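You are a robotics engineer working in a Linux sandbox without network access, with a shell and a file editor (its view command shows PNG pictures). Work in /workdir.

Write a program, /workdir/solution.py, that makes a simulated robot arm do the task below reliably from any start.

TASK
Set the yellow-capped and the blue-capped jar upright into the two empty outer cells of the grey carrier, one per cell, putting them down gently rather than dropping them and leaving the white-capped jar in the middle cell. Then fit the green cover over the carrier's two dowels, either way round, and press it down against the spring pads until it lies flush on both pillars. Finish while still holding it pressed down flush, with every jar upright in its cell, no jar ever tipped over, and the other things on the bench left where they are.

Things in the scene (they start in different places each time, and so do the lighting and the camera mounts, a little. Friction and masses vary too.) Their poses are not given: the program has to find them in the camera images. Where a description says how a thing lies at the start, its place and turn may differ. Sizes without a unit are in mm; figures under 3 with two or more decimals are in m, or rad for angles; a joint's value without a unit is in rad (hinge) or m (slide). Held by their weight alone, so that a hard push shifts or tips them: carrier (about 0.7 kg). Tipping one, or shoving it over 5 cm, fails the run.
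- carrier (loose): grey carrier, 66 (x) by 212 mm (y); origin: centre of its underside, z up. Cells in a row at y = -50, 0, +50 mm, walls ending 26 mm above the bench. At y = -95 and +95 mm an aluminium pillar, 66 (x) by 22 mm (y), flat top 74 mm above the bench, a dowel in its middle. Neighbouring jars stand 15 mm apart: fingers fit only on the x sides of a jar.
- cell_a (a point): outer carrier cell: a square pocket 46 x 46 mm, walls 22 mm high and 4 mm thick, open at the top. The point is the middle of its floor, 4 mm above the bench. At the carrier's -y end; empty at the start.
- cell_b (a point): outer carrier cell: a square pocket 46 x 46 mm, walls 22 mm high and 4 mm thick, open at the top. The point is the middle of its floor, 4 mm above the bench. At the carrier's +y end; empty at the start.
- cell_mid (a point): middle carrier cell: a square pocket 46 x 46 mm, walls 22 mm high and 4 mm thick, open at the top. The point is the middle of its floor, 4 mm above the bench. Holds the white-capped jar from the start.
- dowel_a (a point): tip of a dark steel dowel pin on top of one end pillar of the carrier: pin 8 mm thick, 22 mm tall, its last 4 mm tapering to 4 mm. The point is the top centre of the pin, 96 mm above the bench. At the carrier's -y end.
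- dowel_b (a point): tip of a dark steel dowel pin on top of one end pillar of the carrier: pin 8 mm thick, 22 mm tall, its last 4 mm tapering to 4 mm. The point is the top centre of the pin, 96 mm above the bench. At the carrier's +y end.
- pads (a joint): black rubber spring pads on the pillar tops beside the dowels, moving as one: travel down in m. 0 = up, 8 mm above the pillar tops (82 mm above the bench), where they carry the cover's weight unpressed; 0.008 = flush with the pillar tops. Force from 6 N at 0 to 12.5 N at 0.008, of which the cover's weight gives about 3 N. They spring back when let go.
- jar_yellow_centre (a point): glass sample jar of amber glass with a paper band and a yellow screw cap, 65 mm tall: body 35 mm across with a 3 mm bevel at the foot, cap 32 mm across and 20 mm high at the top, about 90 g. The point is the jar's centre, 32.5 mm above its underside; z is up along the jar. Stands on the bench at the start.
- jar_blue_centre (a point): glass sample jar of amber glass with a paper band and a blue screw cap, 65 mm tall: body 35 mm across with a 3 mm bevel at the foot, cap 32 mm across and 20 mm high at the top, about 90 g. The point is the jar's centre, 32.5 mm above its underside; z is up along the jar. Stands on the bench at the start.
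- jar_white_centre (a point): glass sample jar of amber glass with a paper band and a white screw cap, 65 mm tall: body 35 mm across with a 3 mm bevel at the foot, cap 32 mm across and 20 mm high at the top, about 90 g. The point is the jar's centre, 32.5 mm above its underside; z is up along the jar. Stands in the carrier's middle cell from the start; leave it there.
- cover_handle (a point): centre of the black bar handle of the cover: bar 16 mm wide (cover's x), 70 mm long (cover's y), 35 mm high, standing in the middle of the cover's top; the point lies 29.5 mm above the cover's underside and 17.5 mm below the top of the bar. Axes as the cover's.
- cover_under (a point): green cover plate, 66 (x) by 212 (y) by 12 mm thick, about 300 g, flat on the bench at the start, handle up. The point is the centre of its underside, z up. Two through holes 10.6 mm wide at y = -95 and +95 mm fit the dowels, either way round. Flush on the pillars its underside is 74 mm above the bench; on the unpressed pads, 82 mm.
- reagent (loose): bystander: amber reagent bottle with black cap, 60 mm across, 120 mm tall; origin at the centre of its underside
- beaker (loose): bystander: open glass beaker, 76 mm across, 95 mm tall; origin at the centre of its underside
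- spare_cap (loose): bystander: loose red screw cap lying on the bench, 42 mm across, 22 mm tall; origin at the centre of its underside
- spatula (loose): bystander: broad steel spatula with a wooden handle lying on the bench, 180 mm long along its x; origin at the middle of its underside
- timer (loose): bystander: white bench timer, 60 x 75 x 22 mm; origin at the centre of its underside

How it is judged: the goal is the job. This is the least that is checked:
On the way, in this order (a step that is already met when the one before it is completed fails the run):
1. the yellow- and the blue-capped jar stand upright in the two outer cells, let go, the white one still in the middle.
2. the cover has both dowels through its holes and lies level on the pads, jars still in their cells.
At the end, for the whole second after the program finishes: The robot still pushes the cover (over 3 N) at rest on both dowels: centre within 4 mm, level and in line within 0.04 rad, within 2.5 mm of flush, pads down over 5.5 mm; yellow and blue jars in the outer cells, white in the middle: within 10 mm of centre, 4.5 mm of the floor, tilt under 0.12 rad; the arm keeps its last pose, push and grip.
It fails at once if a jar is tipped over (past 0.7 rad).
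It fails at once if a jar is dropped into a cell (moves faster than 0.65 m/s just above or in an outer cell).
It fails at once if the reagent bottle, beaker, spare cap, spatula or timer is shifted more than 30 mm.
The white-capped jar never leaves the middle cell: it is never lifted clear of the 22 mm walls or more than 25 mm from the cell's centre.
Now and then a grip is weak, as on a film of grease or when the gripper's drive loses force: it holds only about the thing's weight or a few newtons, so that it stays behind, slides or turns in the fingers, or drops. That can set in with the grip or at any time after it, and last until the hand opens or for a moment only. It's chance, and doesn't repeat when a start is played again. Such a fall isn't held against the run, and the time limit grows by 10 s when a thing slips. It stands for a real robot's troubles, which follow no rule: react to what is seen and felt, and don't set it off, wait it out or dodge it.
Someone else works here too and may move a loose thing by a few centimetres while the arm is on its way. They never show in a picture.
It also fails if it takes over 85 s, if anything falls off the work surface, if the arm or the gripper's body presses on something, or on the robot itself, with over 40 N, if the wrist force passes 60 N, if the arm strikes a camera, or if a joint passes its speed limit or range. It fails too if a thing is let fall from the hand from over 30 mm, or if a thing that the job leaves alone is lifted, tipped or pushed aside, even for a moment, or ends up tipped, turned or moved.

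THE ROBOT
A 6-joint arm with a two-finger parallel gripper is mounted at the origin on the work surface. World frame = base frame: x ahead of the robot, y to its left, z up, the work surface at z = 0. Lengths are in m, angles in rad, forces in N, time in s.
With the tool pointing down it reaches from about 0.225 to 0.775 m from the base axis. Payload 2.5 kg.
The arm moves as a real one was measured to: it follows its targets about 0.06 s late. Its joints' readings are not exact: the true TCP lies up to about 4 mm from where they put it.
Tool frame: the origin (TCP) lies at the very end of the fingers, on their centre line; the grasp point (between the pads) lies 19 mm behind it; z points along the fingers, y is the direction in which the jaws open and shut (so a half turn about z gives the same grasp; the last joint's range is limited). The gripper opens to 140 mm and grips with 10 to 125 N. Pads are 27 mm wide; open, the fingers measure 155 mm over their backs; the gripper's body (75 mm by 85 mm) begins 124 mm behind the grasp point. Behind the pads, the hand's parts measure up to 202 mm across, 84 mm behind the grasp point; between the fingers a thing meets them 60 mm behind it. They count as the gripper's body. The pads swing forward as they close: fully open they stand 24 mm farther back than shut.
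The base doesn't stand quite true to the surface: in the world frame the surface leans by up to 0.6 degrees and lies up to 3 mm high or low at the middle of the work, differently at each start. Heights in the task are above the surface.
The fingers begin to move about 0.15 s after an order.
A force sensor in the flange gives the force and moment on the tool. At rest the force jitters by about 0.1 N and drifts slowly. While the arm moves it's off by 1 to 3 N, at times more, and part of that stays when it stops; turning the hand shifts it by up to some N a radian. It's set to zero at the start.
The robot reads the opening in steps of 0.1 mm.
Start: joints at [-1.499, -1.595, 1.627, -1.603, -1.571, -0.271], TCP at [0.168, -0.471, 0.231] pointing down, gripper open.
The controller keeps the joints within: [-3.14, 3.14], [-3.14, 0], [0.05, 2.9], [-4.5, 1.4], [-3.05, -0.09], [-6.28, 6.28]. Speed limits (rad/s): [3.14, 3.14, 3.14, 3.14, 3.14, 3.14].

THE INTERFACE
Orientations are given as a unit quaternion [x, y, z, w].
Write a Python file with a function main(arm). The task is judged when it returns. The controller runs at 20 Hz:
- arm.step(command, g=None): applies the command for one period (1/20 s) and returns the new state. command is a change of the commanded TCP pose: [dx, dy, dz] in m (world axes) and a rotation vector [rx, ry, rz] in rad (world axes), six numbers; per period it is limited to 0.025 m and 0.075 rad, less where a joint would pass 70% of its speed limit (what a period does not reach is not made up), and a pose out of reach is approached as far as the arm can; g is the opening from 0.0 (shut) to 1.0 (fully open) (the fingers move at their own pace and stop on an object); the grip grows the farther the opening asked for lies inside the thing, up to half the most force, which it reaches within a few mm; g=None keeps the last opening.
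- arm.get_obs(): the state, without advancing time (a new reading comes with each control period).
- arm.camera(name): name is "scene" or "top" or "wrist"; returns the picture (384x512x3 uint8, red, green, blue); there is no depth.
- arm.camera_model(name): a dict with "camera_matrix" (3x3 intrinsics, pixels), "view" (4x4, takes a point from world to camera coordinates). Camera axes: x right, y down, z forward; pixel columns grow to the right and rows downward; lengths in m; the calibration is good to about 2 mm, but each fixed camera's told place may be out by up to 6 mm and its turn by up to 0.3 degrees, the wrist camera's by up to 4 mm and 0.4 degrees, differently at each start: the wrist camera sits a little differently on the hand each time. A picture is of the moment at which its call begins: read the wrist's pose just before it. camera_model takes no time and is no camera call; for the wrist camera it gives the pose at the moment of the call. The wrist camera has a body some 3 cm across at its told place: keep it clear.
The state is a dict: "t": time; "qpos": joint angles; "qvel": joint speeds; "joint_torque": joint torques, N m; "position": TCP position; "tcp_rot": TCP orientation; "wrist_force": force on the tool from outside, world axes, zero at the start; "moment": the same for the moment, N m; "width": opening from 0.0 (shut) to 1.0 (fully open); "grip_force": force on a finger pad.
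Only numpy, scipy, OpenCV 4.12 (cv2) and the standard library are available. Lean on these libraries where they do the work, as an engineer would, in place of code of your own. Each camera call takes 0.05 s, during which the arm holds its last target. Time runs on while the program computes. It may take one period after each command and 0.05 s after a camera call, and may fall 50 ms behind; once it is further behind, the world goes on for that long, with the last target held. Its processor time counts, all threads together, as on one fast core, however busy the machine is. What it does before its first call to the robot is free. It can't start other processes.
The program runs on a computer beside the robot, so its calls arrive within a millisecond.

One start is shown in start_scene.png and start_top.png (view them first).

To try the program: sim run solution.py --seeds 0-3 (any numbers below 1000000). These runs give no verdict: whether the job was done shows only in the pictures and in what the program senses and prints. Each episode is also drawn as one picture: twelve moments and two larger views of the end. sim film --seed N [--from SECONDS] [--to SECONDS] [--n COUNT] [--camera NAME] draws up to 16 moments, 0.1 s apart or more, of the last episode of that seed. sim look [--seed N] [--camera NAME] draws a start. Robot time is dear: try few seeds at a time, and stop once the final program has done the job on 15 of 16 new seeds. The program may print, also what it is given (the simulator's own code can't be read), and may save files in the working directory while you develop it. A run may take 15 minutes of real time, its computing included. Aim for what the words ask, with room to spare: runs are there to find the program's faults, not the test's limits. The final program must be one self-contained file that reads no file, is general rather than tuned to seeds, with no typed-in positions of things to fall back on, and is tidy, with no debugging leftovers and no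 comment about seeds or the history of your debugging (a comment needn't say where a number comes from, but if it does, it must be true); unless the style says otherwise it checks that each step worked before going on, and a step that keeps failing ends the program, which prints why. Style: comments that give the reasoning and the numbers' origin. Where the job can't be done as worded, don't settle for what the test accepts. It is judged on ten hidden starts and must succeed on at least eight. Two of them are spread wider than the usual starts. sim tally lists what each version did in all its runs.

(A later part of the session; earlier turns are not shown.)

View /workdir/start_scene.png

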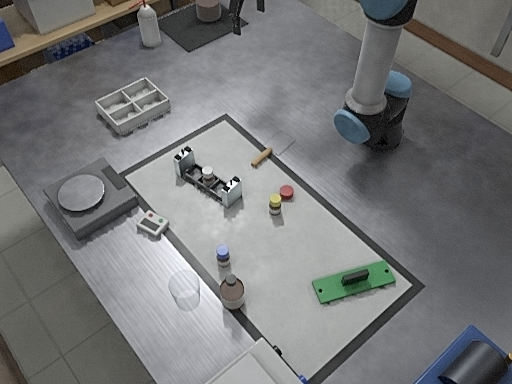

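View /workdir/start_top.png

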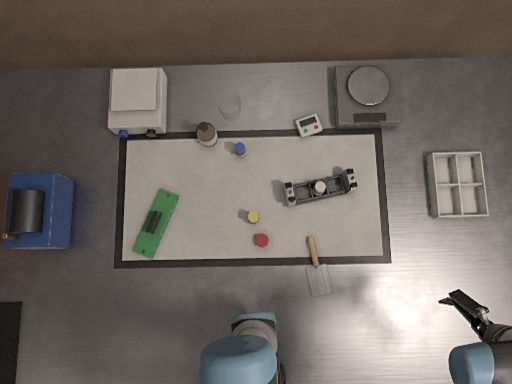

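```bash
cd /workdir; cat > solution.py <<'E'
"""Load two jars into the carrier, fit the cover over its dowels and hold it pressed flush.

The fixed cameras give a rough map of the bench. Everything the hand touches is
then measured with the wrist camera just beforehand, by fitting the thing's known
edges to the picture. The held thing and its target are measured with the same
camera from nearly the same pose, so the errors of the camera's mount and of the
joint readings largely cancel. Heights are finished by touch.

Lengths are in m. A thing's pose is the array (x, y, z, yaw) of the centre of its
underside; the hand's pose is that of the TCP, always pointing down. Unlike on
the task sheet, the carrier's and the cover's LONG axis is called x here, so that
a hand of the same yaw has its jaws across them.
"""
from collections import namedtuple

import cv2
import numpy as np
from scipy.optimize import least_squares
from scipy.sparse.csgraph import dijkstra
from scipy.spatial.transform import Rotation

cv2.setNumThreads(1)   # the processor time of all threads is charged, so more of them gain nothing

MM = 1e-3

# ---- Sizes from the task sheet
DT, STROKE, REACH = 0.05, 140 * MM, (0.225, 0.775)
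JAR_H, JAR_R, CAP_R = 65 * MM, 17.5 * MM, 16 * MM
CELL_PITCH, CELL_HALF = 50 * MM, 23 * MM
FLOOR_Z, WALL_Z, PILLAR_Z, PAD_Z, DOWEL_Z = 4 * MM, 26 * MM, 74 * MM, 82 * MM, 96 * MM
DOWEL_X, HALF_LEN, HALF_WID = 95 * MM, 106 * MM, 33 * MM
PLATE_T, HOLE_R, HANDLE_W = 12 * MM, 5.3 * MM, 16 * MM
BEAKER_R, BEAKER_H = 38 * MM, 95 * MM

# ---- Measured in wrist pictures: each pillar has two pads of 18 x 14 mm, 21 mm to either side
PAD_Y, PAD_HALF = 21 * MM, (9 * MM, 7 * MM)

# ---- Choices
TRAVEL_Z = 0.135        # clears the tallest loose thing, the 120 mm bottle, and the bench's lean
JAR_GRIP_Z = 31 * MM    # fingertips on the glass body, yet 9 mm above the walls in a cell
CARRY_Z = 39 * MM       # a carried jar's underside: 13 mm over the walls, and the fingertips
#                         pass over the jar should it fall, instead of knocking it down
JAR_OPEN, HANDLE_OPEN = 54 * MM, 44 * MM   # about 10 mm or more spare on each side
LOOK_OPEN = 70 * MM     # lets the camera see the whole width of the carrier between the fingers
SLIP = 4 * MM           # a held thing's height reads to about 1.5 mm; more than this is a slip
PRESS = 28.0            # N: over twice the pads' 12.5 N, under half the wrist's 60 N limit
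TRIES = 4

# Footprints to keep clear of: a box (half sizes) grown by a radius, and its height.
# The bottle's radius includes 5 mm for its rough position. The timer is known
# only by an off-centre button, so it gets a generous disc round that.
Shape = namedtuple("Shape", "half radius height")
JAR = Shape((0, 0), JAR_R, JAR_H)
BEAKER = Shape((0, 0), BEAKER_R, BEAKER_H)
CARRIER = Shape((HALF_LEN, HALF_WID), 0, DOWEL_Z)
PLATE = Shape((HALF_LEN, HALF_WID), 0, PLATE_T)
SHAPES = {"yellow": [JAR], "blue": [JAR], "carrier": [CARRIER],
          "cover": [PLATE, Shape((0.035, 0.008), 0, 0.047)],
          "bottle": [Shape((0, 0), 0.035, 0.120)],
          "beaker": [BEAKER], "beaker, second guess": [BEAKER],
          "spare cap": [Shape((0, 0), 0.021, 0.022)],
          "timer": [Shape((0, 0), 0.060, 0.022)],
          "spatula": [Shape((0.045, 0.010), 0, 0.020)]}
JARS = ("yellow", "blue")


class StepFailed(Exception):
    """A step's check failed; the message says what was seen or felt."""


class NotSeen(StepFailed):
    """A thing is not where it was last seen."""


class GiveUp(Exception):
    """A step keeps failing."""


# ================================================================== geometry
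def rot_z(yaw):
    c, s = np.cos(yaw), np.sin(yaw)
    return np.array([[c, -s, 0], [s, c, 0], [0, 0, 1]])


def place(pose, points):
    """Points of a thing's own frame -> world."""
    return np.asarray(points) @ rot_z(pose[3]).T + pose[:3]


def local(pose, points):
    """World points -> a thing's own frame."""
    return (np.asarray(points) - pose[:3]) @ rot_z(pose[3])


def shifted(pose, x=0.0, y=0.0, z=0.0):
    """A pose moved along its own axes."""
    return np.r_[place(pose, [x, y, z]), pose[3]]


def apart(a, b):
    """Distance over the bench."""
    return np.hypot(a[0] - b[0], a[1] - b[1])


def wrap(angle, period=2 * np.pi):
    return (angle + period / 2) % period - period / 2


def ring(radius, z, n=24):
    angles = np.arange(n) * 2 * np.pi / n
    return np.c_[radius * np.cos(angles), radius * np.sin(angles), np.full(n, z)]


def grid(xs, ys, zs):
    return np.stack(np.meshgrid(xs, ys, zs, indexing="ij"), -1).reshape(-1, 3)


def in_reach(points, slack=0.0):
    radius = np.hypot(points[..., 0], points[..., 1])
    return (radius > REACH[0] - min(slack, 0)) & (radius < REACH[1] + slack)


def clearance(pose, shape, points):
    """Distance over the bench from points to a footprint; negative inside it."""
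    beyond = np.abs((points[..., :2] - pose[:2]) @ rot_z(pose[3])[:2, :2]) - shape.half
    return np.linalg.norm(beyond.clip(0), axis=-1) + beyond.max(-1).clip(None, 0) - shape.radius


def plan_route(start, goals, things):
    """Corners (x, y) of the best way for a jar from `start` to one of the goals (x, y, extra cost).

    A shortest path over points set round each thing. Passing within 55 mm of a
    thing costs extra; that leaves the 29 mm which jar and fingers sweep, and as
    much again to spare. Low things count too, though less, so that a jar that
    slips out lands on bare bench.
    """
    nodes = [start[:2]] + [goal[:2] for goal in goals]
    out = ring(1.0, 0.0, 8)
    for pose, shape in things:
        around = np.sign(out.round(6)) * [*shape.half, 0] + out * (shape.radius + 0.06)
        nodes += [p[:2] for p in place(pose, around) if in_reach(p, -0.04)]
    nodes = np.array(nodes)
    legs = nodes[None] - nodes[:, None]
    points = nodes[:, None, None] + np.linspace(0, 1, 24)[:, None] * legs[:, :, None]
    crowding = sum(((0.055 - clearance(pose, shape, points)).clip(0) / 0.012) ** 2 * min(1, shape.height / JAR_H)
                   for pose, shape in things)
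    cost = np.linalg.norm(legs, axis=-1) * (1 + crowding.mean(-1)) + 0.01
    total, previous = dijkstra(cost, indices=0, return_predecessors=True)
    route = [1 + min(range(len(goals)), key=lambda i: total[1 + i] + goals[i][2])]
    while route[0] != 0:
        route.insert(0, previous[route[0]])
    return nodes[route]


# ================================================================== pictures
EXCESS = {"yellow": lambda r, g, b: np.minimum(r, g) - b - 0.7 * np.abs(r - g),   # orange wood scores low
          "blue": lambda r, g, b: b - np.maximum(r, g),
          "green": lambda r, g, b: g - np.maximum(r, b),
          "red": lambda r, g, b: r - np.maximum(g, b)}
PAINT = {"yellow": (0.5, 0.5, -1), "blue": (-0.5, -0.5, 1), "green": (-0.5, 1, -0.5)}


class View:
    """A picture with its camera, and a mask (`free`) of what the hand does not hide."""

    def __init__(self, image, model, shift=(0, 0, 0)):
        # White balance and exposure: the brighter half of the picture's middle is mostly the light mat.
        middle = image[96:288:4, 128:384:4].reshape(-1, 3).astype(np.float32)
        white = np.median(middle[middle.sum(1) >= np.median(middle.sum(1))], axis=0)
        rgb = image * (160 / np.maximum(white, 1))
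        self.grey = cv2.cvtColor(rgb, cv2.COLOR_RGB2GRAY)
        self.rgb = cv2.GaussianBlur(rgb, (0, 0), 0.7)
        rotation = model["view"][:3, :3]
        self.eye = shift - rotation.T @ model["view"][:3, 3]
        self.projection = model["camera_matrix"] @ rotation
        self.free = np.zeros(image.shape[:2], np.uint8)
        self.free[3:-3, 3:-3] = 1

    def pixel(self, points):
        h = (points - self.eye) @ self.projection.T
        return h[..., :2] / h[..., 2:]

    def hide(self, points):
        """Mask out a convex body given by its corners."""
        cv2.fillConvexPoly(self.free, cv2.convexHull(np.round(self.pixel(points)).astype(np.int32)), 0)

    def shows(self, points):
        return sample(self.free, self.pixel(points)[None]).all()

    def tint(self, colour):
        """A colour's strength as a share of each pixel's brightness: the same in light and shadow."""
        r, g, b = cv2.split(self.rgb)
        return EXCESS[colour](r, g, b) / (cv2.max(cv2.max(r, g), b) + 15)

    def paint(self, colour):
        """A colour's excess over grey. It is linear in the pixels, so blur does not shift its edges."""
        return self.rgb @ np.float32(PAINT[colour])


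def sample(image, uv):
    """Bilinear samples at a 2-d array of pixel positions; 0 outside the picture."""
    return cv2.remap(image, uv.astype(np.float32), None, cv2.INTER_LINEAR)


def plan(centre, reach, step, z):
    """World points of a square map of the level z round `centre`."""
    offsets = np.arange(-reach, reach + step / 2, step)
    return grid(centre[0] + offsets, centre[1] + offsets, [z]).reshape(len(offsets), -1, 3)


def peak(points, values):
    """The map point with the highest value, as a pose on the bench, and that value."""
    return np.r_[points.reshape(-1, 3)[values.argmax(), :2], 0, 0], float(values.max())


def disc(radius, inner=-1):
    """Kernel of a disc or, with `inner`, of a ring; radii in map cells."""
    span = np.arange(-int(radius), int(radius) + 1)
    distance = np.hypot(span[:, None], span)
    return ((distance <= radius) & (distance > inner)).astype(np.uint8)


# ---- Rough places
def find_spot(view, colour, radius, z, centre, reach, allowed=in_reach):
    """A coloured disc at height z with none of that colour round it: its place and contrast."""
    step = 2.5 * MM
    points = plan(centre, reach + radius, step, z)
    tint = sample(view.tint(colour).clip(0) * view.free, view.pixel(points))
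    inside, around = disc(radius / step), disc((radius + 0.017) / step, (radius + 0.014) / step)
    contrast = cv2.filter2D(tint, -1, inside / inside.sum()) - cv2.dilate(tint, around).clip(0)
    return peak(points, contrast * allowed(points))


def brown_map(view, points):
    """Dull brown (amber glass, wood) reads about 0.1 in the red tint; the spare cap about 0.5."""
    uv = view.pixel(points)
    red, yellow = sample(view.tint("red") * view.free, uv), sample(view.tint("yellow"), uv)
    vivid = cv2.dilate(((red > 0.25) | (yellow > 0.12)).astype(np.uint8), disc(3))
    return ((red > 0.04) & (vivid == 0) & in_reach(points, 0.1)).astype(np.uint8)


def find_bottle(view, centre, reach):
    """The bottle's shoulder is the one brown patch broader than the spatula's handle. None if unseen."""
    step = 2.5 * MM
    points = plan(centre, reach + 0.03, step, 0.085)
    brown = np.pad(brown_map(view, points)[1:-1, 1:-1], 1)
    pose, radius = peak(points, cv2.distanceTransform(brown, cv2.DIST_L2, 5) * step)
    return pose if 0.016 < radius < 0.04 else None


def find_spatula(view, centre, reach):
    """The spatula's handle is the one long, narrow brown patch. None if unseen."""
    points = plan(centre, reach, 2.5 * MM, 0.012)
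    count, labels = cv2.connectedComponents(cv2.morphologyEx(brown_map(view, points), cv2.MORPH_OPEN, disc(2)))
    for label in range(1, count):
        (x, y), (a, b), degrees = cv2.minAreaRect(np.float32(points[labels == label][:, :2] / MM))
        if 55 < max(a, b) < 130 and min(a, b) < 35:
            return np.array([x * MM, y * MM, 0, np.radians(degrees + 90 * (a < b))])
    return None


def find_beaker(views, centre, reach, allowed):
    """The two likeliest places of the beaker.

    Clear glass shows only as two faint rings, rim and foot. A place scores when
    the picture's slopes, however weak, point radially all round those rings in
    both fixed cameras. The winner's lead is small, so the runner-up is returned too.
    """
    step = 3 * MM
    circle = disc((BEAKER_R - MM) / step + 0.5, (BEAKER_R - MM) / step - 0.5)
    span = np.arange(len(circle)) - len(circle) // 2
    radial = np.exp(2j * np.arctan2(span[:, None], span)) * circle / circle.sum()
    score = 0
    for view in views:
        grey = cv2.GaussianBlur(np.log(view.grey + 10), (0, 0), 0.7)
        rings = 0
        for z, weight in ((BEAKER_H - 2 * MM, 1.0), (3 * MM, 0.6)):
            points = plan(centre, reach, step, z)
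            flat = sample(grey, view.pixel(points))
            slope = (cv2.Sobel(flat, -1, 1, 0) + 1j * cv2.Sobel(flat, -1, 0, 1)) / 8
            direction = slope ** 2 / (np.abs(slope) ** 2 + 0.004 ** 2)   # squared: light on dark or dark on light
            for part, kernel in ((direction.real, radial.real), (direction.imag, radial.imag)):
                # Less its local mean, which is the grain of the brushed bench.
                rings += weight * cv2.filter2D(part - cv2.blur(part, (9, 9)), -1, kernel)
        score += cv2.dilate(rings, disc(2))   # the cameras may be 6 mm out
    score *= allowed(points)
    first, _ = peak(points, score)
    second, _ = peak(points, score * (clearance(first, BEAKER, points) > 0.015))
    return first, second


def search(view, image, model, pose, reach, step, turns):
    """Best pose on a grid round `pose`, by correlating the picture with a model.

    The model is rows of (x, y, z, expected value). Normalised correlation makes
    the score, at most 1, independent of the lighting. Returns pose and score.
    """
    shifts = plan((0, 0), reach, step, 0.0).reshape(-1, 3)
    moved = np.float32(shifts @ view.projection.T)
    want, free = np.float32(model[:, 3]), np.float32(view.free)
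    best = (pose, -1.0)
    for turn in turns:
        trial = pose + [0, 0, 0, turn]
        h = np.float32((place(trial, model[:, :3]) - view.eye) @ view.projection.T)
        depth = moved[:, None, 2] + h[:, 2]
        uv = cv2.merge([(moved[:, None, k] + h[:, k]) / depth for k in (0, 1)])
        seen, value = sample(free, uv), sample(image, uv)
        weighted = seen * value
        n, sum_value, sum_want = seen.sum(1) + 1e-3, weighted.sum(1), (seen * want).sum(1)
        covariance = (weighted * want).sum(1) - sum_value * sum_want / n
        variances = ((weighted * value).sum(1) - sum_value ** 2 / n) * ((seen * want ** 2).sum(1) - sum_want ** 2 / n)
        # A pose of which little is in view must not win by a chance match.
        score = covariance / np.sqrt(variances.clip(1e-3)) * (n / (0.4 * len(want))).clip(0, 1)
        if score.max() > best[1]:
            best = (trial + np.r_[shifts[score.argmax()], 0], float(score.max()))
    return best


def shades(*patches):
    """A model for search() from patches (xs in mm, ys in mm, z, expected value)."""
    points = [grid(np.multiply(xs, MM), np.multiply(ys, MM), [z]) for xs, ys, z, _ in patches]
    return np.vstack([np.c_[p, np.full(len(p), patch[3])] for p, patch in zip(points, patches)])


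CARRIER_SHADES = shades(
    ([-100, -95, -90, 90, 95, 100], [-24, -18, 18, 24], PAD_Z, 0.0),     # black pads
    ([-100, -95, -90, 90, 95, 100], [-9, 9], PILLAR_Z, 0.8),             # aluminium between them
    (range(-70, 71, 10), [-24, 24], WALL_Z, 0.3),                        # grey walls
    ([-65, -50, -35, 35, 50, 65], [-19, 19], WALL_Z, 0.2),               # shaded cells
    ([-7, 0, 7], [-7, 0, 7], FLOOR_Z + JAR_H, 1.0),                      # white cap
    (range(-60, 61, 12), [-45, 45], 0.0, 0.8),                           # light mat all round
    ([-116, 116], [-22, -11, 0, 11, 22], PILLAR_Z, 0.8),
    ([-100, -90, 90, 100], [-42, 42], PILLAR_Z, 0.8))
COVER_SHADES = shades(                                                   # green inside, not green outside
    (range(-96, 97, 12), [-27, 27], PLATE_T, 1.0), ([-100, -80, 80, 100], range(-26, 27, 13), PLATE_T, 1.0),
    (range(-96, 97, 12), [-40, 40], PLATE_T, 0.0), ([-125, -113, 113, 125], range(-26, 27, 13), PLATE_T, 0.0))


def greenness(view, blur):
    return cv2.GaussianBlur(view.tint("green").clip(0, 0.25), (0, 0), blur)


# ---- Exact places. An edge model is rows of (point, normal); the picture brightens along the normal.
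def box_edges(centre, half, heights, eye, inset, spacing):
    """A box's outline, normals outward. Where `eye` sees a side, the outline is that side's lower edge."""
    edges = []
    for axis, sign in ((0, -1), (0, 1), (1, -1), (1, 1)):
        normal, length = sign * np.eye(3)[axis], half[1 - axis] - inset
        middle = np.r_[centre, 0] + normal * half[axis]
        middle[2] = heights[0] if (eye - middle) @ normal > 0 else heights[1]
        along = np.linspace(-length, length, int(2 * length / spacing))[:, None] * np.eye(3)[1 - axis]
        edges.append(np.c_[middle + along, np.tile(normal, (len(along), 1))])
    return np.vstack(edges)


def carrier_edges(eye):
    """The four black pads, and the rims of the cells, which are lighter than their insides."""
    pads = [box_edges((x, y), PAD_HALF, (PILLAR_Z, PAD_Z), eye, 2.5 * MM, 1.2 * MM)
            for x in (-DOWEL_X, DOWEL_X) for y in (-PAD_Y, PAD_Y)]
    cells = [box_edges((x, 0), (CELL_HALF, CELL_HALF), (WALL_Z, WALL_Z), eye, 4 * MM, 5 * MM)
             for x in (-CELL_PITCH, 0, CELL_PITCH)]
    return np.vstack(pads + cells)


def cover_edges(eye):
    """The plate's outline and its two holes, normals into the green."""
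    edges = [box_edges((0, 0), PLATE.half, (0, PLATE_T), eye, 4 * MM, 3 * MM) * [1, 1, 1, -1, -1, -1]]
    out = ring(1.0, 0.0)
    for x in (-DOWEL_X, DOWEL_X):
        rim = [x, 0, 0] + HOLE_R * out
        rim[:, 2] = np.where(((eye - rim) * out).sum(1) < 0, 0, PLATE_T)   # the hole's green wall shows
        edges.append(np.c_[rim, out])
    return np.vstack(edges)


CAP_RIM = np.c_[ring(CAP_R, JAR_H, 72), -ring(1.0, 0.0, 72)]   # the top only: the cap's side looks washed out
CAP_FAR_RIM = CAP_RIM[CAP_RIM[:, 3] > 0.75]                    # the stretch that is clear of the fingers when held


def find_edges(view, image, edges, pose, reach):
    """Look `reach` pixels across each model edge for the steepest rise, to a fraction of a pixel.

    Returns the model points that found one, where they found it, and the edge's normal in the picture.
    """
    points, normals = edges[:, :3], edges[:, 3:]
    uv = view.pixel(place(pose, points))
    along = view.pixel(place(pose, points + MM * np.cross(normals, [0, 0, 1]))) - uv
    across = view.pixel(place(pose, points + MM * normals)) - uv
    along /= np.linalg.norm(along, axis=1, keepdims=True)
    across -= along * (across * along).sum(1, keepdims=True)
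    across /= np.linalg.norm(across, axis=1, keepdims=True)
    steps = np.arange(-reach - 1.5, reach + 1.6, 0.5)
    line = uv[:, None] + steps[:, None] * across[:, None]
    profile = sum(sample(image, line + k * along[:, None]) for k in (-1, 0, 1)) / 3
    rise = profile[:, 4:] - profile[:, :-4]   # over two pixels; below 5 levels it may be noise
    rows, i = np.arange(len(uv)), rise[:, 1:-1].argmax(1) + 1
    a, b, c = rise[rows, i - 1], rise[rows, i], rise[rows, i + 1]
    good = (b > 5) & (b >= a) & (b >= c) & sample(view.free, line).all(1)
    offset = steps[i + 2] + 0.25 * (a - c) / np.minimum(a - 2 * b + c, -1e-9)   # top of the parabola
    return points[good], (uv + offset[:, None] * across)[good], across[good]


def fit_edges(view, image, edges, pose, unknown, reaches):
    """Refine a pose until the model's edges lie on the picture's, looking ever less far for them.

    `unknown` names what may change: x, y, z of the thing's own frame, and t for
    its turn. Returns the pose and how many edge points agree to within a pixel.
    """
    units = np.diag([MM, MM, MM, 0.01])[["xyzt".index(name) for name in unknown]]
    units[:, :3] = units[:, :3] @ rot_z(pose[3]).T
    for reach in reaches:
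        points, uv, across = find_edges(view, image, edges, pose, reach)
        if len(points) < 6:
            return pose, 0

        def misfit(change):
            pixels = ((view.pixel(place(pose + change @ units, points)) - uv) * across).sum(1)
            return np.r_[pixels, 0.02 * change]   # the slight pull holds what the edges leave open

        fit = least_squares(misfit, np.zeros(len(units)), loss="soft_l1" if reach > 3 else "cauchy",
                            f_scale=0.2 * reach, ftol=1e-4, max_nfev=25)
        pose = pose + fit.x @ units
    return pose, int((np.abs(fit.fun[:len(points)]) < 1).sum())


def see_carrier(view, last, unknown, enough):
    """The carrier's pose, which may be 5 cm from the last one; `enough` edge points must agree."""
    grey = cv2.GaussianBlur(view.grey, (0, 0), 2)
    pose, _ = search(view, grey, CARRIER_SHADES, last, 0.056, 0.004, np.arange(-0.36, 0.37, 0.06))
    pose, score = search(view, grey, CARRIER_SHADES, pose, 0.004, 0.002, np.arange(-0.04, 0.05, 0.02))
    # With one pillar in view the search leaves the turn vague: try turns about the point under the camera.
    pivot = np.clip(local(pose, view.eye)[0], -DOWEL_X, DOWEL_X)
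    starts = [shifted(shifted(pose, pivot) + [0, 0, 0, turn], -pivot) for turn in (0, -0.04, 0.04)]
    edges = carrier_edges(local(pose, view.eye))
    pose, agree = max((fit_edges(view, view.grey, edges, start, unknown, (5, 3, 2)) for start in [last] + starts),
                      key=lambda fit: fit[1])
    if score < 0.55 or agree < enough:
        raise NotSeen("the carrier is not in sight")
    return pose


def see_jar(view, colour, last, reach):
    """The pose of an upright jar standing as high as `last` and within `reach` of it."""
    pose, contrast = find_spot(view, colour, CAP_R, last[2] + JAR_H - 3 * MM, last, reach)
    pose, agree = fit_edges(view, view.paint(colour), CAP_RIM, pose + [0, 0, last[2], 0], "xy", (8, 4, 3))
    if contrast < 0.08 or agree < len(CAP_RIM) / 4:
        raise NotSeen(f"no upright {colour} cap is in sight")
    return pose


def see_cover(view, guesses, reach, turn, unknown):
    """The cover's pose, within `reach` and `turn` of one of the guesses."""
    green, turns = greenness(view, 3), np.arange(-turn, turn + 0.01, 0.05)
    pose, score = max((search(view, green, COVER_SHADES, guess, reach, 0.004, turns) for guess in guesses),
                      key=lambda found: found[1])
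    pose, agree = fit_edges(view, view.paint("green"), cover_edges(local(pose, view.eye)), pose, unknown, (12, 6, 3, 2))
    if score < 0.6 or agree < 40:
        raise NotSeen("the cover is not in sight")
    return pose


# ======================================================================= arm
class Hand:
    """The arm, kept pointing down, with a record of the poses it has been told to take."""

    def __init__(self, arm):
        self.arm = arm
        self.obs = arm.get_obs()
        self.pose = self.measured_pose()
        self.trail = [self.pose]                  # poses since the last grip
        self.forces = [self.obs["wrist_force"]]
        self.asked = STROKE                       # opening asked for
        self.firm = None                          # opening and force of the last grip when it was made
        self.camera_shift = np.zeros(3)           # correction of the wrist camera's place, tool frame

    def rotation(self):
        return Rotation.from_quat(self.obs["tcp_rot"]).as_matrix()

    def measured_pose(self):
        """With the tool down the yaw is joint 1 less joint 6, which tells the turn it is on."""
        x_axis, turns = self.rotation()[:, 0], self.obs["qpos"][0] - self.obs["qpos"][5]
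        return np.r_[self.obs["position"], turns + wrap(np.arctan2(x_axis[1], x_axis[0]) - turns)]

    def opening(self):
        return self.obs["width"] * STROKE

    def force(self, periods=1):
        return np.mean(self.forces[-periods:], axis=0)

    def step(self, pose):
        change = pose - self.pose
        self.obs = self.arm.step(np.r_[change[:3], 0, 0, change[3]], self.asked / STROKE)
        self.pose = pose
        self.trail.append(pose)
        self.forces.append(self.obs["wrist_force"])

    def wait(self, seconds):
        for _ in range(round(seconds / DT)):
            self.step(self.pose)

    def nearest_yaw(self, yaw, period=2 * np.pi):
        """The equivalent yaw nearest the hand's, short of the last joint's limit of a full turn."""
        yaw = self.pose[3] + wrap(yaw - self.pose[3], period)
        return yaw if abs(yaw) < 5 else yaw - np.sign(yaw) * period

    def at_height(self, z):
        return np.r_[self.pose[:2], z, self.pose[3]]

    def move(self, *waypoints, speed=0.35, ease=0.35, watch=None):
        """Follow straight legs, smoothed over `ease` seconds; `watch` may stop it by raising."""
        path = np.vstack([self.pose, *waypoints])
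        legs = np.diff(path, axis=0)
        # 1.3 rad/s stays under the controller's 0.075 rad per period.
        times = np.maximum(np.linalg.norm(legs[:, :3], axis=1) / speed, np.abs(legs[:, 3]) / 1.3)
        times = np.r_[0, np.cumsum(times + 1e-6)]
        clock = np.linspace(0, times[-1], int(np.ceil(times[-1] / DT)) + 1)
        steps = np.diff([np.interp(clock, times, column) for column in path.T])
        window = np.hanning(round(ease / DT) + 2)[1:-1]
        for change in np.transpose([np.convolve(row, window / window.sum()) for row in steps]):
            self.step(self.pose + change)
            if watch:
                watch()
        self.wait(0.1)   # the arm follows 0.06 s late
        # What the controller cuts off for the joints' speed limits is not made up, so make it up here.
        error = self.pose - self.measured_pose()
        if abs(error[3]) > 0.004 or np.linalg.norm(error[:3]) > 1.5 * MM:
            self.wait(0.2)
            self.pose = self.measured_pose()
            for pose in np.linspace(self.pose, path[-1], 9)[1:]:
                self.step(pose)
            self.wait(0.15)

    def rise(self, z, speed=0.25, watch=None):
        if self.pose[2] < z - MM:
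            self.move(self.at_height(z), speed=speed, ease=0.25, watch=watch)

    def descend(self, z, speed, limit):
        """Go down to z unless something pushes back with `limit` N; True if it did.

        The arm is stiff (13 N/mm, measured) and stops two periods late, so an
        expected contact is approached at no more than 15 mm/s.
        """
        rest, pace, acceleration = self.force(2)[2], 0.0, 0.5
        while self.pose[2] > z:
            pace = min(speed, pace + acceleration * DT, np.sqrt(2 * acceleration * (self.pose[2] - z)))
            self.step(self.at_height(max(z, self.pose[2] - pace * DT)))
            if self.force()[2] - rest > limit:
                self.step(self.at_height(self.obs["position"][2]))   # take back the target's lead
                return True
        self.wait(0.1)
        return self.force()[2] - rest > limit

    def push(self, force, z, rest):
        """Creep down to z or until the force has risen by `force` N over `rest`; True in that case.

        In contact the hand gives way to side forces, so a dowel's taper can guide
        the cover and the carrier is not dragged. The gain, 0.04 mm a period for
        each N, is about half of what would undo the arm's deflection in one period.
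        """
        while self.pose[2] > z:
            felt = self.force() - rest
            if felt[2] > force:
                return True
            pace = 0.7 * MM if felt[2] < 3 else 0.4 * MM if felt[2] < 11 else 0.15 * MM
            side = (felt[:2] - felt[:2].clip(-1.5, 1.5)) * (felt[2] > 3)
            self.step(self.pose + np.r_[0.04 * MM * side, -pace, 0])
        return False

    def set_jaws(self, opening):
        """Ask for an opening and wait until the fingers, which start 0.15 s late, have stopped."""
        self.asked = opening
        self.wait(0.2)
        for _ in range(30):
            before = self.opening()
            self.wait(DT)
            if abs(self.opening() - before) < 0.15 * MM:
                break

    def grip(self, size):
        """Close on a thing at 60 mm/s, so as not to knock it, and check the hold."""
        inside = size - 16 * MM   # far enough inside for the full force, and for a loss to show
        for self.asked in np.arange(self.opening(), inside, -3 * MM):
            self.wait(DT)
        self.set_jaws(inside)
        self.firm, self.trail = (self.opening(), self.obs["grip_force"]), [self.pose]
        if not -8 * MM < self.opening() - size < 3 * MM:   # the fingers flex by up to 5 mm (measured)
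            raise StepFailed(f"the fingers closed to {self.opening() / MM:.1f} mm")
        if self.obs["grip_force"] < 30:                    # half the usual 61 N
            raise StepFailed("the grip is weak")

    def holding(self):
        return self.opening() > self.asked + 4 * MM

    def grip_changed(self):
        return abs(self.opening() - self.firm[0]) > 1.5 * MM or self.obs["grip_force"] < 0.6 * self.firm[1]

    def check_grip(self):
        if self.grip_changed():
            raise StepFailed("the grip gave way")

    def look(self, masked=True):
        self.obs = self.arm.get_obs()
        model = self.arm.camera_model("wrist")
        view = View(self.arm.camera("wrist"), model, self.rotation() @ self.camera_shift)
        return self.mask(view) if masked else view

    def mask(self, view):
        """Mask the fingers and their linkages: hulls in the tool frame, sized from wrist pictures."""
        half = self.opening() / 2
        pad = grid([-0.016, 0.016], [half - 0.002, half + 0.011], [-0.07, 0.0])
        links = np.vstack([grid([-0.016, 0.016], [half, half + 0.042], [-0.07]),
                           grid([-0.022, 0.022], [0.010, 0.062], [-0.16])])
        for body in (pad, links):
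            for side in (-1, 1):
                view.hide(self.obs["position"] + (body * [1, side, 1]) @ self.rotation().T)
        return view

    def fixed_view(self, name):
        return View(self.arm.camera(name), self.arm.camera_model(name))


# ======================================================================= job
class Job:
    def __init__(self, arm):
        self.hand = Hand(arm)
        self.home = self.hand.pose    # from here the arm hides nothing from the fixed cameras
        self.at = {}                  # name -> last known pose
        self.loaded = {}              # jar -> the end of the carrier (+1 or -1) in whose cell it stands
        self.in_hand = None           # name of the thing that hangs in the fingers
        self.held = None              # the centre of its underside in the hand's frame
        self.as_gripped = None        # `held` just after the grip
        self.twist = 0.0              # the held cover's yaw in the hand
        self.z_bias = 0.0             # how much too high the camera reads the held cover
        self.unloaded = None          # wrist force and moment before pushing on the cover

    def run(self):
        self.attempt("finding the things", self.survey)
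        self.attempt("calibrating the wrist camera", self.calibrate)
        for _ in JARS:
            colour = self.next_jar()
            self.attempt(f"loading the {colour} jar", lambda: self.load_jar(colour))
        self.attempt("fitting the cover", self.fit_cover)

    def attempt(self, what, step):
        lost = False
        for _ in range(TRIES):
            try:
                if lost:
                    self.go_home()
                    self.survey()
                return step()
            except StepFailed as why:
                print(f"{self.hand.obs['t']:.1f} s, {what}: {why}")
                lost = isinstance(why, NotSeen) and step != self.survey
                self.let_go()
        raise GiveUp(f"{what} failed {TRIES} times")

    # ---------------------------------------------------------------- the map
    @property
    def carrier(self):
        return self.at["carrier"]

    def things(self, but=None):
        return [(pose, shape) for name, pose in self.at.items() if name != but for shape in SHAPES[name]]

    def clear_of_things(self, points, margin, but=None):
        return np.all([clearance(pose, shape, points) > margin for pose, shape in self.things(but)], axis=0)

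    def cell(self, end):
        """Pose of a jar standing in the cell at the end +1 or -1, facing that end.

        A hand of this yaw has its camera over the nearer pillar, clear of the fingers.
        """
        return shifted(self.carrier, end * CELL_PITCH, 0, FLOOR_Z) + [0, 0, 0, np.pi * (end < 0)]

    def survey(self):
        """Map everything within reach ahead of the robot from the fixed cameras, to about 1 cm."""
        top, scene = self.hand.fixed_view("top"), self.hand.fixed_view("scene")
        middle, reach = np.array([np.mean(REACH), 0, 0, 0]), 0.42
        found = {"bottle": find_bottle(top, middle, reach), "spatula": find_spatula(top, middle, reach)}

        # The thresholds are about half the least contrast that these caps show.
        for name, colour, radius, z, least in (("yellow", "yellow", CAP_R, 0.06, 0.07),
                                               ("blue", "blue", CAP_R, 0.06, 0.09),
                                               ("spare cap", "red", 0.021, 0.02, 0.15)):
            pose, contrast = find_spot(top, colour, radius, z, middle, reach)
            found[name] = pose if contrast > least else None

        green, points = greenness(top, 0.7), plan(middle, reach + 0.1, 0.004, PLATE_T)
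        pose, _ = peak(points, cv2.filter2D(sample(green, top.pixel(points)), -1, np.float32(disc(HALF_LEN / 0.004))))
        pose, _ = search(top, green, COVER_SHADES, pose, 0.032, 0.008, np.arange(0, np.pi, 0.1))
        pose, score = search(top, green, COVER_SHADES, pose, 0.010, 0.002, np.arange(-0.1, 0.11, 0.025))
        found["cover"] = pose if score > 0.7 else None

        grey = cv2.GaussianBlur(top.grey, (0, 0), 1.5)
        known = "carrier" in self.at   # then keep its height, and which end is which
        centre, window, turns = ((self.carrier, 0.08, np.arange(-0.6, 0.7, 0.15)) if known
                                 else (middle, reach, np.arange(0, np.pi, 0.15)))
        pose, _ = search(top, grey, CARRIER_SHADES, centre, window, 0.01, turns)
        pose, score = search(top, grey, CARRIER_SHADES, pose, 0.012, 0.003, np.arange(-0.15, 0.16, 0.03))
        found["carrier"] = pose if score > 0.65 else None

        self.at.update({name: pose for name, pose in found.items() if pose is not None})
        missing = [name for name in (*JARS, "carrier", "cover") if name not in self.at]
        if missing:
            raise NotSeen(f"not found: {', '.join(missing)}")

        if "beaker" not in self.at:
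            def unclaimed(points):
                return in_reach(points, 0.08) & self.clear_of_things(points, 0.025)

            beakers = find_beaker((top, scene), middle, reach, unclaimed)
            button, contrast = find_spot(top, "green", 0.005, 0.022, middle, reach, unclaimed)
            self.at["beaker"], self.at["beaker, second guess"] = beakers
            if contrast > 0.035:
                self.at["timer"] = button

    def refresh(self, view, but=None):
        """Someone may have moved a tall neighbour: update those that this wrist picture shows whole."""
        for colour in JARS:
            if colour != but and colour not in self.loaded:
                pose, contrast = find_spot(view, colour, CAP_R, JAR_H, self.at[colour], 0.06)
                if contrast > 0.12 and view.shows(place(pose, ring(JAR_R, JAR_H))):
                    self.at[colour] = pose
        if "bottle" in self.at:
            pose = find_bottle(view, self.at["bottle"], 0.06)
            if pose is not None and view.shows(place(pose, ring(0.035, 0.085))):
                self.at["bottle"] = pose
        pose, score = search(view, greenness(view, 3), COVER_SHADES, self.at["cover"], 0.054, 0.006,
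                             np.arange(-0.3, 0.31, 0.1))
        if score > 0.9:
            self.at["cover"] = pose

    def hover(self, pose, z, yaw, back):
        """Travel over everything to `pose`, stopping `back` short so that the fingers hide less of it."""
        self.hand.rise(min(z, TRAVEL_Z + pose[2]) - 0.008)
        self.hand.move(shifted(np.r_[pose[:2], z, yaw], -back))

    def go_home(self):
        self.hand.rise(self.home[2])
        self.hand.move(np.r_[self.home[:3], self.hand.pose[3]])

    def look_at_carrier(self, yaw, back):
        """Measure the carrier from a height at which both pillars are in the picture."""
        self.hand.asked = LOOK_OPEN
        for _ in range(2):
            last = self.carrier
            self.hover(last, 0.155, yaw, back)
            view = self.hand.look()
            self.at["carrier"] = see_carrier(view, last, "xyzt", 70)
            if apart(self.carrier, last) < 0.02:   # otherwise it was off-centre: look again
                break
        return view

    def calibrate(self):
        """Find the wrist camera's sideways offset from two looks at the carrier a quarter turn apart.

        The offset turns with the hand while the carrier stays, which separates the two.
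        """
        hand = self.hand
        self.look_at_carrier(hand.nearest_yaw(self.carrier[3] + np.pi / 2, np.pi), 0.045)
        first, first_axes = self.carrier, hand.rotation()[:2, :2]
        view = self.look_at_carrier(hand.nearest_yaw(self.cell(self.free_end(self.next_jar()))[3]), 0.03)
        axes = hand.rotation()[:2, :2]
        shift = np.linalg.solve(first_axes - axes, (self.carrier - first)[:2])
        if np.linalg.norm(shift) > 9 * MM:   # the mount's 4 mm and 0.4 degrees come to under 7 mm
            raise StepFailed("the carrier moved between the two pictures")
        hand.camera_shift[:2] += shift
        self.at["carrier"] = self.carrier + np.r_[axes @ shift, 0, 0]
        self.refresh(view)

    # ------------------------------------------------------- things in the hand
    def hand_for(self, pose, z):
        """The hand's pose that brings the held thing over `pose` with its underside at z."""
        yaw = self.hand.nearest_yaw(pose[3] - self.twist)
        return np.r_[np.r_[pose[:2], z] - rot_z(yaw) @ self.held, yaw]

    def held_pose(self):
        return shifted(self.hand.pose, *self.held) + [0, 0, 0, self.twist]

    def measure_held(self, unknown="z"):
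        """Update where the held thing is in the hand. Returns the picture with hand and thing masked.

        A jar's cap moves 0.8 pixels for each mm that the jar slides down, and moves too if it turns.
        """
        hand = self.hand
        if not hand.holding():
            raise StepFailed("it has left the fingers")
        view = hand.look(masked=False)
        if self.in_hand == "cover":
            hand.mask(view)
            guesses = [self.held_pose() - [0, 0, slide, 0] for slide in (0, 0.012, 0.024)]
            pose = see_cover(view, guesses, 0.012, 0.0, "xyzt")
            body = grid([-HALF_LEN - 3 * MM, HALF_LEN + 3 * MM], [-HALF_WID - 3 * MM, HALF_WID + 3 * MM], [0, PLATE_T])
            # Its size gives only a rough height, so short of a slip the height at the grip stands.
            pose[2] -= self.z_bias
            if unknown == "z" and abs(pose[2] - hand.pose[2] - self.as_gripped[2]) < SLIP:
                pose[2] = hand.pose[2] + self.as_gripped[2]
                pose, _ = fit_edges(view, view.paint("green"), cover_edges(local(pose, view.eye)), pose, "xyt", (4, 3))
            self.twist = wrap(pose[3] - hand.pose[3])
        else:
            pose, agree = fit_edges(view, view.paint(self.in_hand), CAP_FAR_RIM, self.held_pose(), unknown, (24, 6, 3))
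            if agree < 6:
                raise StepFailed("the cap is out of place in the fingers")
            body = np.vstack([ring(JAR_R + 2 * MM, 0), ring(JAR_R + 2 * MM, JAR_H)])
            hand.mask(view)
        self.held = local(hand.pose, pose[:3])
        view.hide(place(pose, body))
        return view

    def slipped(self):
        return np.linalg.norm(self.held - self.as_gripped) > SLIP

    def check_held(self):
        view = self.measure_held()
        if self.slipped():
            raise StepFailed(f"it slipped {np.linalg.norm(self.held - self.as_gripped) / MM:.0f} mm in the fingers")
        return view

    def let_go(self):
        """After a failure: set down whatever still hangs in the fingers, and open them."""
        hand, name = self.hand, self.in_hand
        hand.wait(0.15)
        if name and hand.holding():
            try:
                self.measure_held()
            except StepFailed:
                self.held = self.as_gripped - [0, 0, 0.03]   # it cannot hang lower and still be held
            self.set_down(name)
        if name:
            self.at[name] = self.held_pose() * [1, 1, 0, 1]
        self.in_hand = None
        hand.set_jaws(max(hand.asked, JAR_OPEN))

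    def set_down(self, name):
        """Retrace the way from the grip as far as the first bare bench, and put the thing down there."""
        hand = self.hand
        origin, slide = hand.trail[0], max(0, self.as_gripped[2] - self.held[2])
        outline = grid(np.linspace(-HALF_LEN, HALF_LEN, 11), [-HALF_WID, 0, HALF_WID], [0]) if name == "cover" \
            else ring(JAR_R, 0, 8)
        way, surface = [], self.carrier[2]
        for pose in hand.trail[::-1]:
            way.append(pose + [0, 0, slide, 0])
            if apart(pose, origin) < MM:
                surface = origin[2] + self.as_gripped[2]
                break
            if self.clear_of_things(place(pose, outline), 0.015, name).all():
                break
        if len(way) > 1:
            hand.move(*way, speed=0.15)
        if hand.holding():
            # Fast while surely clear (the bench's lean and the slide are each good to 4 mm), then by touch.
            if not hand.descend(surface - self.held[2] + 0.009, 0.08, 5):
                hand.descend(surface - self.as_gripped[2] - 0.005, 0.015, 2.5)

    # ------------------------------------------------------------------- jars
    def next_jar(self):
        """The one nearest the carrier goes first, since it may stand in the other's way."""
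        return min((c for c in JARS if c not in self.loaded), key=lambda c: clearance(self.carrier, CARRIER, self.at[c]))

    def free_end(self, colour):
        ends = [end for end in (1, -1) if end not in self.loaded.values()]
        return min(ends, key=lambda end: apart(self.cell(end), self.at[colour]))

    def load_jar(self, colour):
        # On a retry the jar may already have slid from the fingers into a cell.
        if clearance(self.carrier, CARRIER, self.at[colour]) < 0.015 and self.stands_in_cell(colour):
            return
        end = self.free_end(colour)
        self.pick_jar(colour, end)
        self.carry_jar(colour, end)
        self.place_jar(colour, end)
        if not self.stands_in_cell(colour):
            raise StepFailed("it does not stand in the cell")

    def jaw_yaw(self, colour, end):
        """The yaw to grip a jar at: first 25 mm of room for the fingers, then the least turning."""
        hand = self.hand
        pads = grid([-0.014, 0, 0.014], [-0.036, -0.026, 0.026, 0.036], [0])   # reach down to 31 mm
        links = grid([-0.018, 0.018], [-0.07, -0.05, 0.05, 0.07], [0])         # stay above about 100 mm
        yaws = hand.pose[3] + np.radians(np.arange(-180, 180, 10))
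        cost = np.abs(yaws - hand.pose[3]) + 1.2 * np.abs(wrap(yaws - self.cell(end)[3]))
        for part, z in ((pads, 0.025), (links, 0.09)):
            points = np.array([place(np.r_[self.at[colour][:3], yaw], part) for yaw in yaws])
            for pose, shape in self.things(colour):
                if shape.height > z:
                    cost += ((0.025 - clearance(pose, shape, points).min(1)).clip(0) / 0.006) ** 2
        return hand.nearest_yaw(yaws[cost.argmin()])

    def pick_jar(self, colour, end):
        hand = self.hand
        hand.asked = JAR_OPEN
        jar = np.r_[self.at[colour][:2], self.carrier[2], 0]
        self.hover(jar, TRAVEL_Z, self.jaw_yaw(colour, end), 0.015)
        view = hand.look()
        self.at[colour] = jar = see_jar(view, colour, jar, 0.08)
        self.refresh(view, but=colour)
        hand.move(np.r_[jar[:2], TRAVEL_Z, self.jaw_yaw(colour, end)], speed=0.2, ease=0.25)
        blocked = hand.descend(jar[2] + JAR_H + 0.015, 0.1, 5)
        self.at[colour] = see_jar(hand.look(), colour, jar, 0.06)
        if apart(self.at[colour], jar) > 3 * MM:
            raise StepFailed("it was moved while the hand came down")
        if blocked or hand.descend(jar[2] + JAR_GRIP_Z, 0.06, 5):
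            raise StepFailed("the fingers met something on the way down")
        hand.grip(2 * JAR_R)
        self.in_hand, self.twist = colour, 0.0
        self.held = self.as_gripped = np.array([0, 0, -JAR_GRIP_Z])   # the jaws centre it in y
        self.measure_held("x")
        self.as_gripped = self.held

    def carry_jar(self, colour, end):
        """Carry the jar low, round the other things, and in over the cell's side wall."""
        hand, things, cell = self.hand, self.things(colour), self.cell(end)
        # Stop beside the cell for a fresh look at the carrier: 90 mm off, or 65 mm where it is tight.
        goals = [np.r_[shifted(cell, 0, side * offset)[:2], extra]
                 for side in (-1, 1) for offset, extra in ((0.09, 0.0), (0.065, 0.1))]
        route = plan_route(hand.pose, [goal for goal in goals if in_reach(goal, -0.02)], things)
        points = np.linspace(route[:-1], route[1:], 40)
        hemmed_in = any(shape.height > CARRY_Z - 0.01 and clearance(pose, shape, points).min() < JAR_R + 0.007
                        for pose, shape in things)
        z = self.carrier[2] + (TRAVEL_Z if hemmed_in else CARRY_Z)
        hand.rise(z - self.held[2], 0.1, hand.check_grip)
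        self.check_held()

        # The hand turns only once the fingers have left the jar's neighbours behind.
        start, turn = hand.pose, hand.nearest_yaw(cell[3]) - hand.pose[3]
        points = points.transpose(1, 0, 2).reshape(-1, 2)
        run = np.r_[0, np.cumsum(np.linalg.norm(np.diff(points, axis=0), axis=1))]
        turned = np.interp(run, [min(0.03, run[-1] / 2), run[-1] + 1e-9], [0, turn]) if run[-1] > MM else run + turn
        hand.move(*np.c_[points, np.full(len(run), start[2]), start[3] + turned],
                  speed=0.15, ease=0.45, watch=hand.check_grip)
        self.follow_carrier(self.check_held(), end)

        cell, rest = self.cell(end), hand.force(2)

        def watch():
            # Once the jar is over the wall, the cell is the nearest safe place even for a failing grip.
            if abs(local(cell, hand.pose[:3])[1]) > 0.055 or not hand.holding():
                hand.check_grip()
            if np.linalg.norm(hand.force(2) - rest) > 6:
                raise StepFailed("the jar bumped into something")

        gate = shifted(cell, 0, 0.058 * np.sign(local(cell, hand.pose[:3])[1]))
        hand.move(self.hand_for(gate, z), self.hand_for(cell, z), speed=0.12, watch=watch)

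    def follow_carrier(self, view, end):
        """Check the carrier in a close picture, which shows one end only and is good to about 2 mm."""
        last, cell = self.carrier, self.cell(end)
        self.at["carrier"] = see_carrier(view, last, "xyt", 35)
        if apart(self.cell(end), cell) < 2.5 * MM:
            self.at["carrier"] = last

    def place_jar(self, colour, end):
        hand = self.hand
        self.follow_carrier(self.measure_held(), end)
        cell = self.cell(end)
        goal = self.hand_for(cell, cell[2])
        if apart(goal, hand.pose) > 0.02:
            raise StepFailed("the carrier was moved")
        if apart(goal, hand.pose) > 0.5 * MM:
            hand.move(np.r_[goal[:2], hand.pose[2], goal[3]], speed=0.05, ease=0.15)
        # Briskly to just over the walls, warily past their rim, by touch for the last 5 mm. A jar
        # that has slid down in a weak grip gives no touch, so the stroke ends 4 mm past the floor.
        touched = hand.descend(goal[2] + CARRY_Z, 0.1, 4) if hand.pose[2] > goal[2] + CARRY_Z else False
        touched = touched or hand.descend(goal[2] + 0.005, 0.03, 3) or hand.descend(goal[2] - 0.004, 0.012, 2)
        if touched and hand.pose[2] > goal[2] + 0.008:
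            self.measure_held()   # it may have slid since the last picture and so met the floor early
            if self.held_pose()[2] > cell[2] + 0.010:
                raise StepFailed("the jar met the cell's wall")
        self.at[colour], self.in_hand = cell, None
        hand.set_jaws(JAR_OPEN)

    def stands_in_cell(self, colour):
        """Look from above. A round cap at the right height within the cell's 5.5 mm of play is upright in it."""
        hand = self.hand
        hand.rise(DOWEL_Z + 0.01)
        view = self.look_at_carrier(hand.nearest_yaw(self.carrier[3], np.pi), 0.03)
        self.at[colour] = see_jar(view, colour, np.r_[self.at[colour][:2], self.carrier[2] + FLOOR_Z, 0], 0.08)
        end = self.free_end(colour)
        if np.abs(local(self.cell(end), self.at[colour][:3])).max() > CELL_HALF - JAR_R + 2 * MM:
            return False
        self.loaded[colour] = end
        self.refresh(view)
        return True

    # ------------------------------------------------------------------ cover
    def fit_cover(self):
        cover = self.find_cover()
        self.take_handle(cover)
        # On a retry the cover may already lie on the pads.
        if apart(cover, self.carrier) > 4 * MM or cover[2] > self.carrier[2] + PAD_Z + 5 * MM:
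            self.seat_cover()
        self.in_hand = None
        self.press_cover()

    def beside_carrier(self):
        """Where to hold the cover so that the camera sees both pillars past it, with the yaw to fit it at.

        The camera sits to one side of the hand, so each way round has its own side of
        the carrier. Take the one nearer the middle of the arm's reach.
        """
        options = [shifted(self.carrier + [0, 0, 0, turn], -0.03, 0.115) for turn in (0, np.pi)]
        return min(options, key=lambda pose: abs(np.hypot(*pose[:2]) - np.mean(REACH)))

    def find_cover(self):
        """Measure the cover from above and bring the open fingers to just over its handle."""
        hand, last = self.hand, self.at["cover"]
        heights = [0, PAD_Z] if apart(last, self.carrier) < 0.15 else [0]   # it may have slipped onto the carrier
        guesses = [np.r_[last[:2], self.carrier[2] + z, last[3]] for z in heights]
        fitting = self.beside_carrier()[3]
        hand.asked = LOOK_OPEN
        self.hover(guesses[-1], TRAVEL_Z + heights[-1], hand.nearest_yaw(fitting + wrap(last[3] - fitting, np.pi)), 0.02)
        self.at["cover"] = cover = see_cover(hand.look(), guesses, 0.064, 0.5, "xyzt")
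        hand.asked = HANDLE_OPEN
        hand.move(np.r_[cover[:2], hand.pose[2], hand.nearest_yaw(cover[3], np.pi)], speed=0.2, ease=0.25)
        blocked = hand.descend(cover[2] + 0.062, 0.12, 5)   # 15 mm over the handle
        self.at["cover"] = see_cover(hand.look(), [cover], 0.048, 0.3, "xyzt")
        if apart(self.at["cover"], cover) > 4 * MM or abs(self.at["cover"][3] - cover[3]) > 0.05:
            raise StepFailed("it was moved while the hand came down")
        if blocked:
            raise StepFailed("the fingers met something on the way down")
        return cover

    def take_handle(self, cover):
        """Grip the handle with the fingertips standing on the plate.

        Then the press goes through the tips and holds however weak the grip becomes.
        """
        hand = self.hand
        blocked = hand.descend(cover[2] + PLATE_T + 0.007, 0.06, 5)
        if blocked and hand.pose[2] > cover[2] + PLATE_T + 0.015:
            raise StepFailed("the fingers met the handle")
        hand.asked = HANDLE_W + 0.010   # nearly shut first: the tips swing forward as they close
        self.unloaded = hand.force(2), hand.obs["moment"]
        if not (blocked or hand.descend(cover[2] + PLATE_T - 0.008, 0.012, 2)):
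            raise StepFailed("the fingertips did not find the plate")
        hand.step(hand.at_height(hand.pose[2] + 0.4 * MM))
        hand.grip(HANDLE_W)
        self.in_hand, self.twist, self.z_bias = "cover", 0.0, 0.0
        self.held = self.as_gripped = np.array([0, 0, cover[2] - hand.pose[2]])
        self.measure_held("xyz")
        self.z_bias = self.held[2] - self.as_gripped[2]
        self.held = self.as_gripped = np.r_[self.held[:2], self.as_gripped[2]]

    def seat_cover(self):
        """Carry the cover over the dowels and lower it until it lies on the pads."""
        hand = self.hand
        hand.rise(hand.pose[2] + 0.02, 0.08, hand.check_grip)
        self.check_held()
        for _ in range(3):
            high = self.carrier[2] + TRAVEL_Z
            hand.rise(high - self.held[2], 0.2, hand.check_grip)
            for _ in range(2):   # a second look if the carrier was moved and so partly hidden
                last, beside = self.carrier, self.beside_carrier()
                hand.move(self.hand_for(beside, high), speed=0.25, ease=0.45, watch=hand.check_grip)
                self.at["carrier"] = see_carrier(self.check_held(), last, "xyt", 60)
                if apart(self.carrier, last) < 0.01 and abs(self.carrier[3] - last[3]) < 0.08:
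                    break
            target = np.r_[self.carrier[:3], beside[3] + wrap(self.carrier[3] - beside[3], np.pi)]
            hand.move(self.hand_for(target, high), speed=0.2, watch=hand.check_grip)
            if self.lower_cover(target):
                break
            print(f"{hand.obs['t']:.1f} s: the cover stopped on the dowels' tips; looking again")
        else:
            raise StepFailed("the holes keep missing the dowels")
        if self.slipped() or hand.grip_changed():
            print(f"{hand.obs['t']:.1f} s: the cover slipped on the way down; gripping it anew on the pads")
            self.at["cover"], self.in_hand = target, None
            hand.set_jaws(HANDLE_W + 0.012)
            hand.rise(target[2] + PAD_Z + PLATE_T + 0.007, 0.05)
            self.take_handle(target + [0, 0, PAD_Z, 0])

    def lower_cover(self, target):
        """From above the dowels onto the pads. False if the cover stops on the dowels instead."""
        hand = self.hand
        self.measure_held()
        goal = self.hand_for(target, target[2])
        hand.move(np.r_[goal[:2], hand.pose[2], goal[3]], speed=0.05, ease=0.1)
        self.unloaded = hand.force(2), hand.obs["moment"]
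        if not hand.descend(goal[2] + DOWEL_Z + 0.006, 0.06, 4):
            hand.wait(0.15)
            self.unloaded = hand.force(3), hand.obs["moment"]
            # Up to 12 N may go into riding down the tapers; the pads answer with 6 N as soon as touched.
            if not hand.push(12, goal[2] + PAD_Z + 0.005, self.unloaded[0]):
                hand.push(4, goal[2] + PAD_Z - 0.005, self.unloaded[0])
        hand.wait(0.2)
        self.measure_held()
        return self.held_pose()[2] < target[2] + PAD_Z + 0.006   # a jam on the tapers is 10 mm or more above the pads

    def press_cover(self):
        """Press the pads flush, then check force, height, position and that both pillars bear."""
        hand, (rest, rest_moment) = self.hand, self.unloaded
        flush = self.carrier[2] + PILLAR_Z - self.held[2]
        for _ in range(3):   # top up if the cover settles
            hand.push(PRESS, flush - 0.009, rest)
            hand.wait(0.3)
            force = (hand.force(4) - rest) @ rot_z(hand.pose[3])
            if force[2] > PRESS - 3:
                break
        above = hand.obs["position"][2] - flush
        # Where along the cover the reaction acts; the sensor is 0.28 m above the cover (measured).
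        moment = (hand.obs["moment"] - rest_moment) @ rot_z(hand.pose[3])
        off_centre = -(moment[1] + 0.28 * force[0]) / max(force[2], 1)
        self.at["cover"] = see_cover(hand.look(), [self.held_pose()], 0.008, 0.0, "xyzt")
        out_of_line = apart(self.at["cover"], self.carrier)
        state = (f"{force[2]:.0f} N, {above / MM:+.1f} mm from flush, {out_of_line / MM:.1f} mm out of line, "
                 f"bearing {off_centre / MM:+.0f} mm from its middle")
        # On one pillar alone the reaction would be 84 mm or more from the middle.
        if force[2] < PRESS - 8 or above > 3.5 * MM or out_of_line > 4 * MM or abs(off_centre) > 0.075:
            raise StepFailed(f"the cover is not pressed flush: {state}")
        print(f"{hand.obs['t']:.1f} s: holding the cover down with {state}")


def main(arm):
    try:
        Job(arm).run()
    except GiveUp as why:
        print(f"Stopped: {why}.")
E
cat > wrapdev.py <<'E'


import pickle as _p, traceback as _tb
np.set_printoptions(precision=4, suppress=True, linewidth=200)
_main = main
class _Rec:
    def __init__(s, arm): s.a=arm; s.obs=[]; s.pics=[]; s.t=0
    def get_obs(s): return s.a.get_obs()
    def step(s,c,g=None):
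        o=s.a.step(c,g); s.t=o['t']; s.obs.append(dict(o,cmd=c,g=g)); return o
    def camera_model(s,n): return s.a.camera_model(n)
    def camera(s,n):
        o=s.a.get_obs(); m=s.a.camera_model(n); im=s.a.camera(n); s.pics.append((n,o,im,m)); return im
_L=[];_R=[None];_last={}
def _log(*a): _L.append('%.2f '%_R[0].t+' '.join(('%.4f'%x if isinstance(x,float) else str(x)) for x in a))
def _wrap(owner,name,f):
    g=owner[name] if isinstance(owner,dict) else getattr(owner,name)
    def w(*a,**k):
        try: r=g(*a,**k)
        except StepFailed as e: _log('!!',name,e,_last); raise
        f(r,*a); return r
    owner.__setitem__(name,w) if isinstance(owner,dict) else setattr(owner,name,w)
_G=globals()
_wrap(_G,'search',lambda r,*a:_last.update(score=round(r[1],2)))
_wrap(_G,'find_spot',lambda r,*a:_last.update(score=round(r[1],2)))
_wrap(_G,'fit_edges',lambda r,*a:_last.update(agree=(_last.get('agree',[])+[r[1]])[-4:]))
for _n in('see_carrier','see_jar','see_cover'): _wrap(_G,_n,lambda r,*a,n=_n:_log(n,r,_last))
_wrap(_G,'plan_route',lambda r,*a:_log('route',r.round(3).tolist()))
_wrap(Job,'survey',lambda r,j:_log({k:v[[0,1,3]].round(3).tolist() for k,v in j.at.items()}))
_wrap(Job,'calibrate',lambda r,j:_log('shift',j.hand.camera_shift))
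_wrap(Job,'measure_held',lambda r,j,*a:_log('  held',j.held*1e3,j.twist,j.z_bias,_last['agree'][-1]))
_wrap(Job,'stands_in_cell',lambda r,j,c:_log('CELL',r,local(j.cell(j.loaded.get(c,1)),j.at[c][:3])*1e3))
_wrap(Hand,'descend',lambda r,h,z,*a:r and _log('touch',h.pose[2],(h.pose[2]-z)*1e3))
_wrap(Hand,'push',lambda r,h,f,z,rest:_log('push',f,r,(h.pose[2]-z)*1e3,h.force()-rest))
def main(arm):
    r=_R[0]=_Rec(arm); _L.clear()
    try: _main(r)
    except Exception: print(_tb.format_exc())
    finally:
        n='d/r_%07d'%(int(r.pics[0][2].sum())//1000%10**7)
        _p.dump((r.obs,r.pics),open(n+'.pkl','wb')); open(n+'.txt','w').write('\n'.join(_L)+'\n'); print(n)
E
cat solution.py wrapdev.py > dev.py; sim run dev.py --seeds 9-10; cat $(ls -tr d/r_*.txt|tail -2)
```

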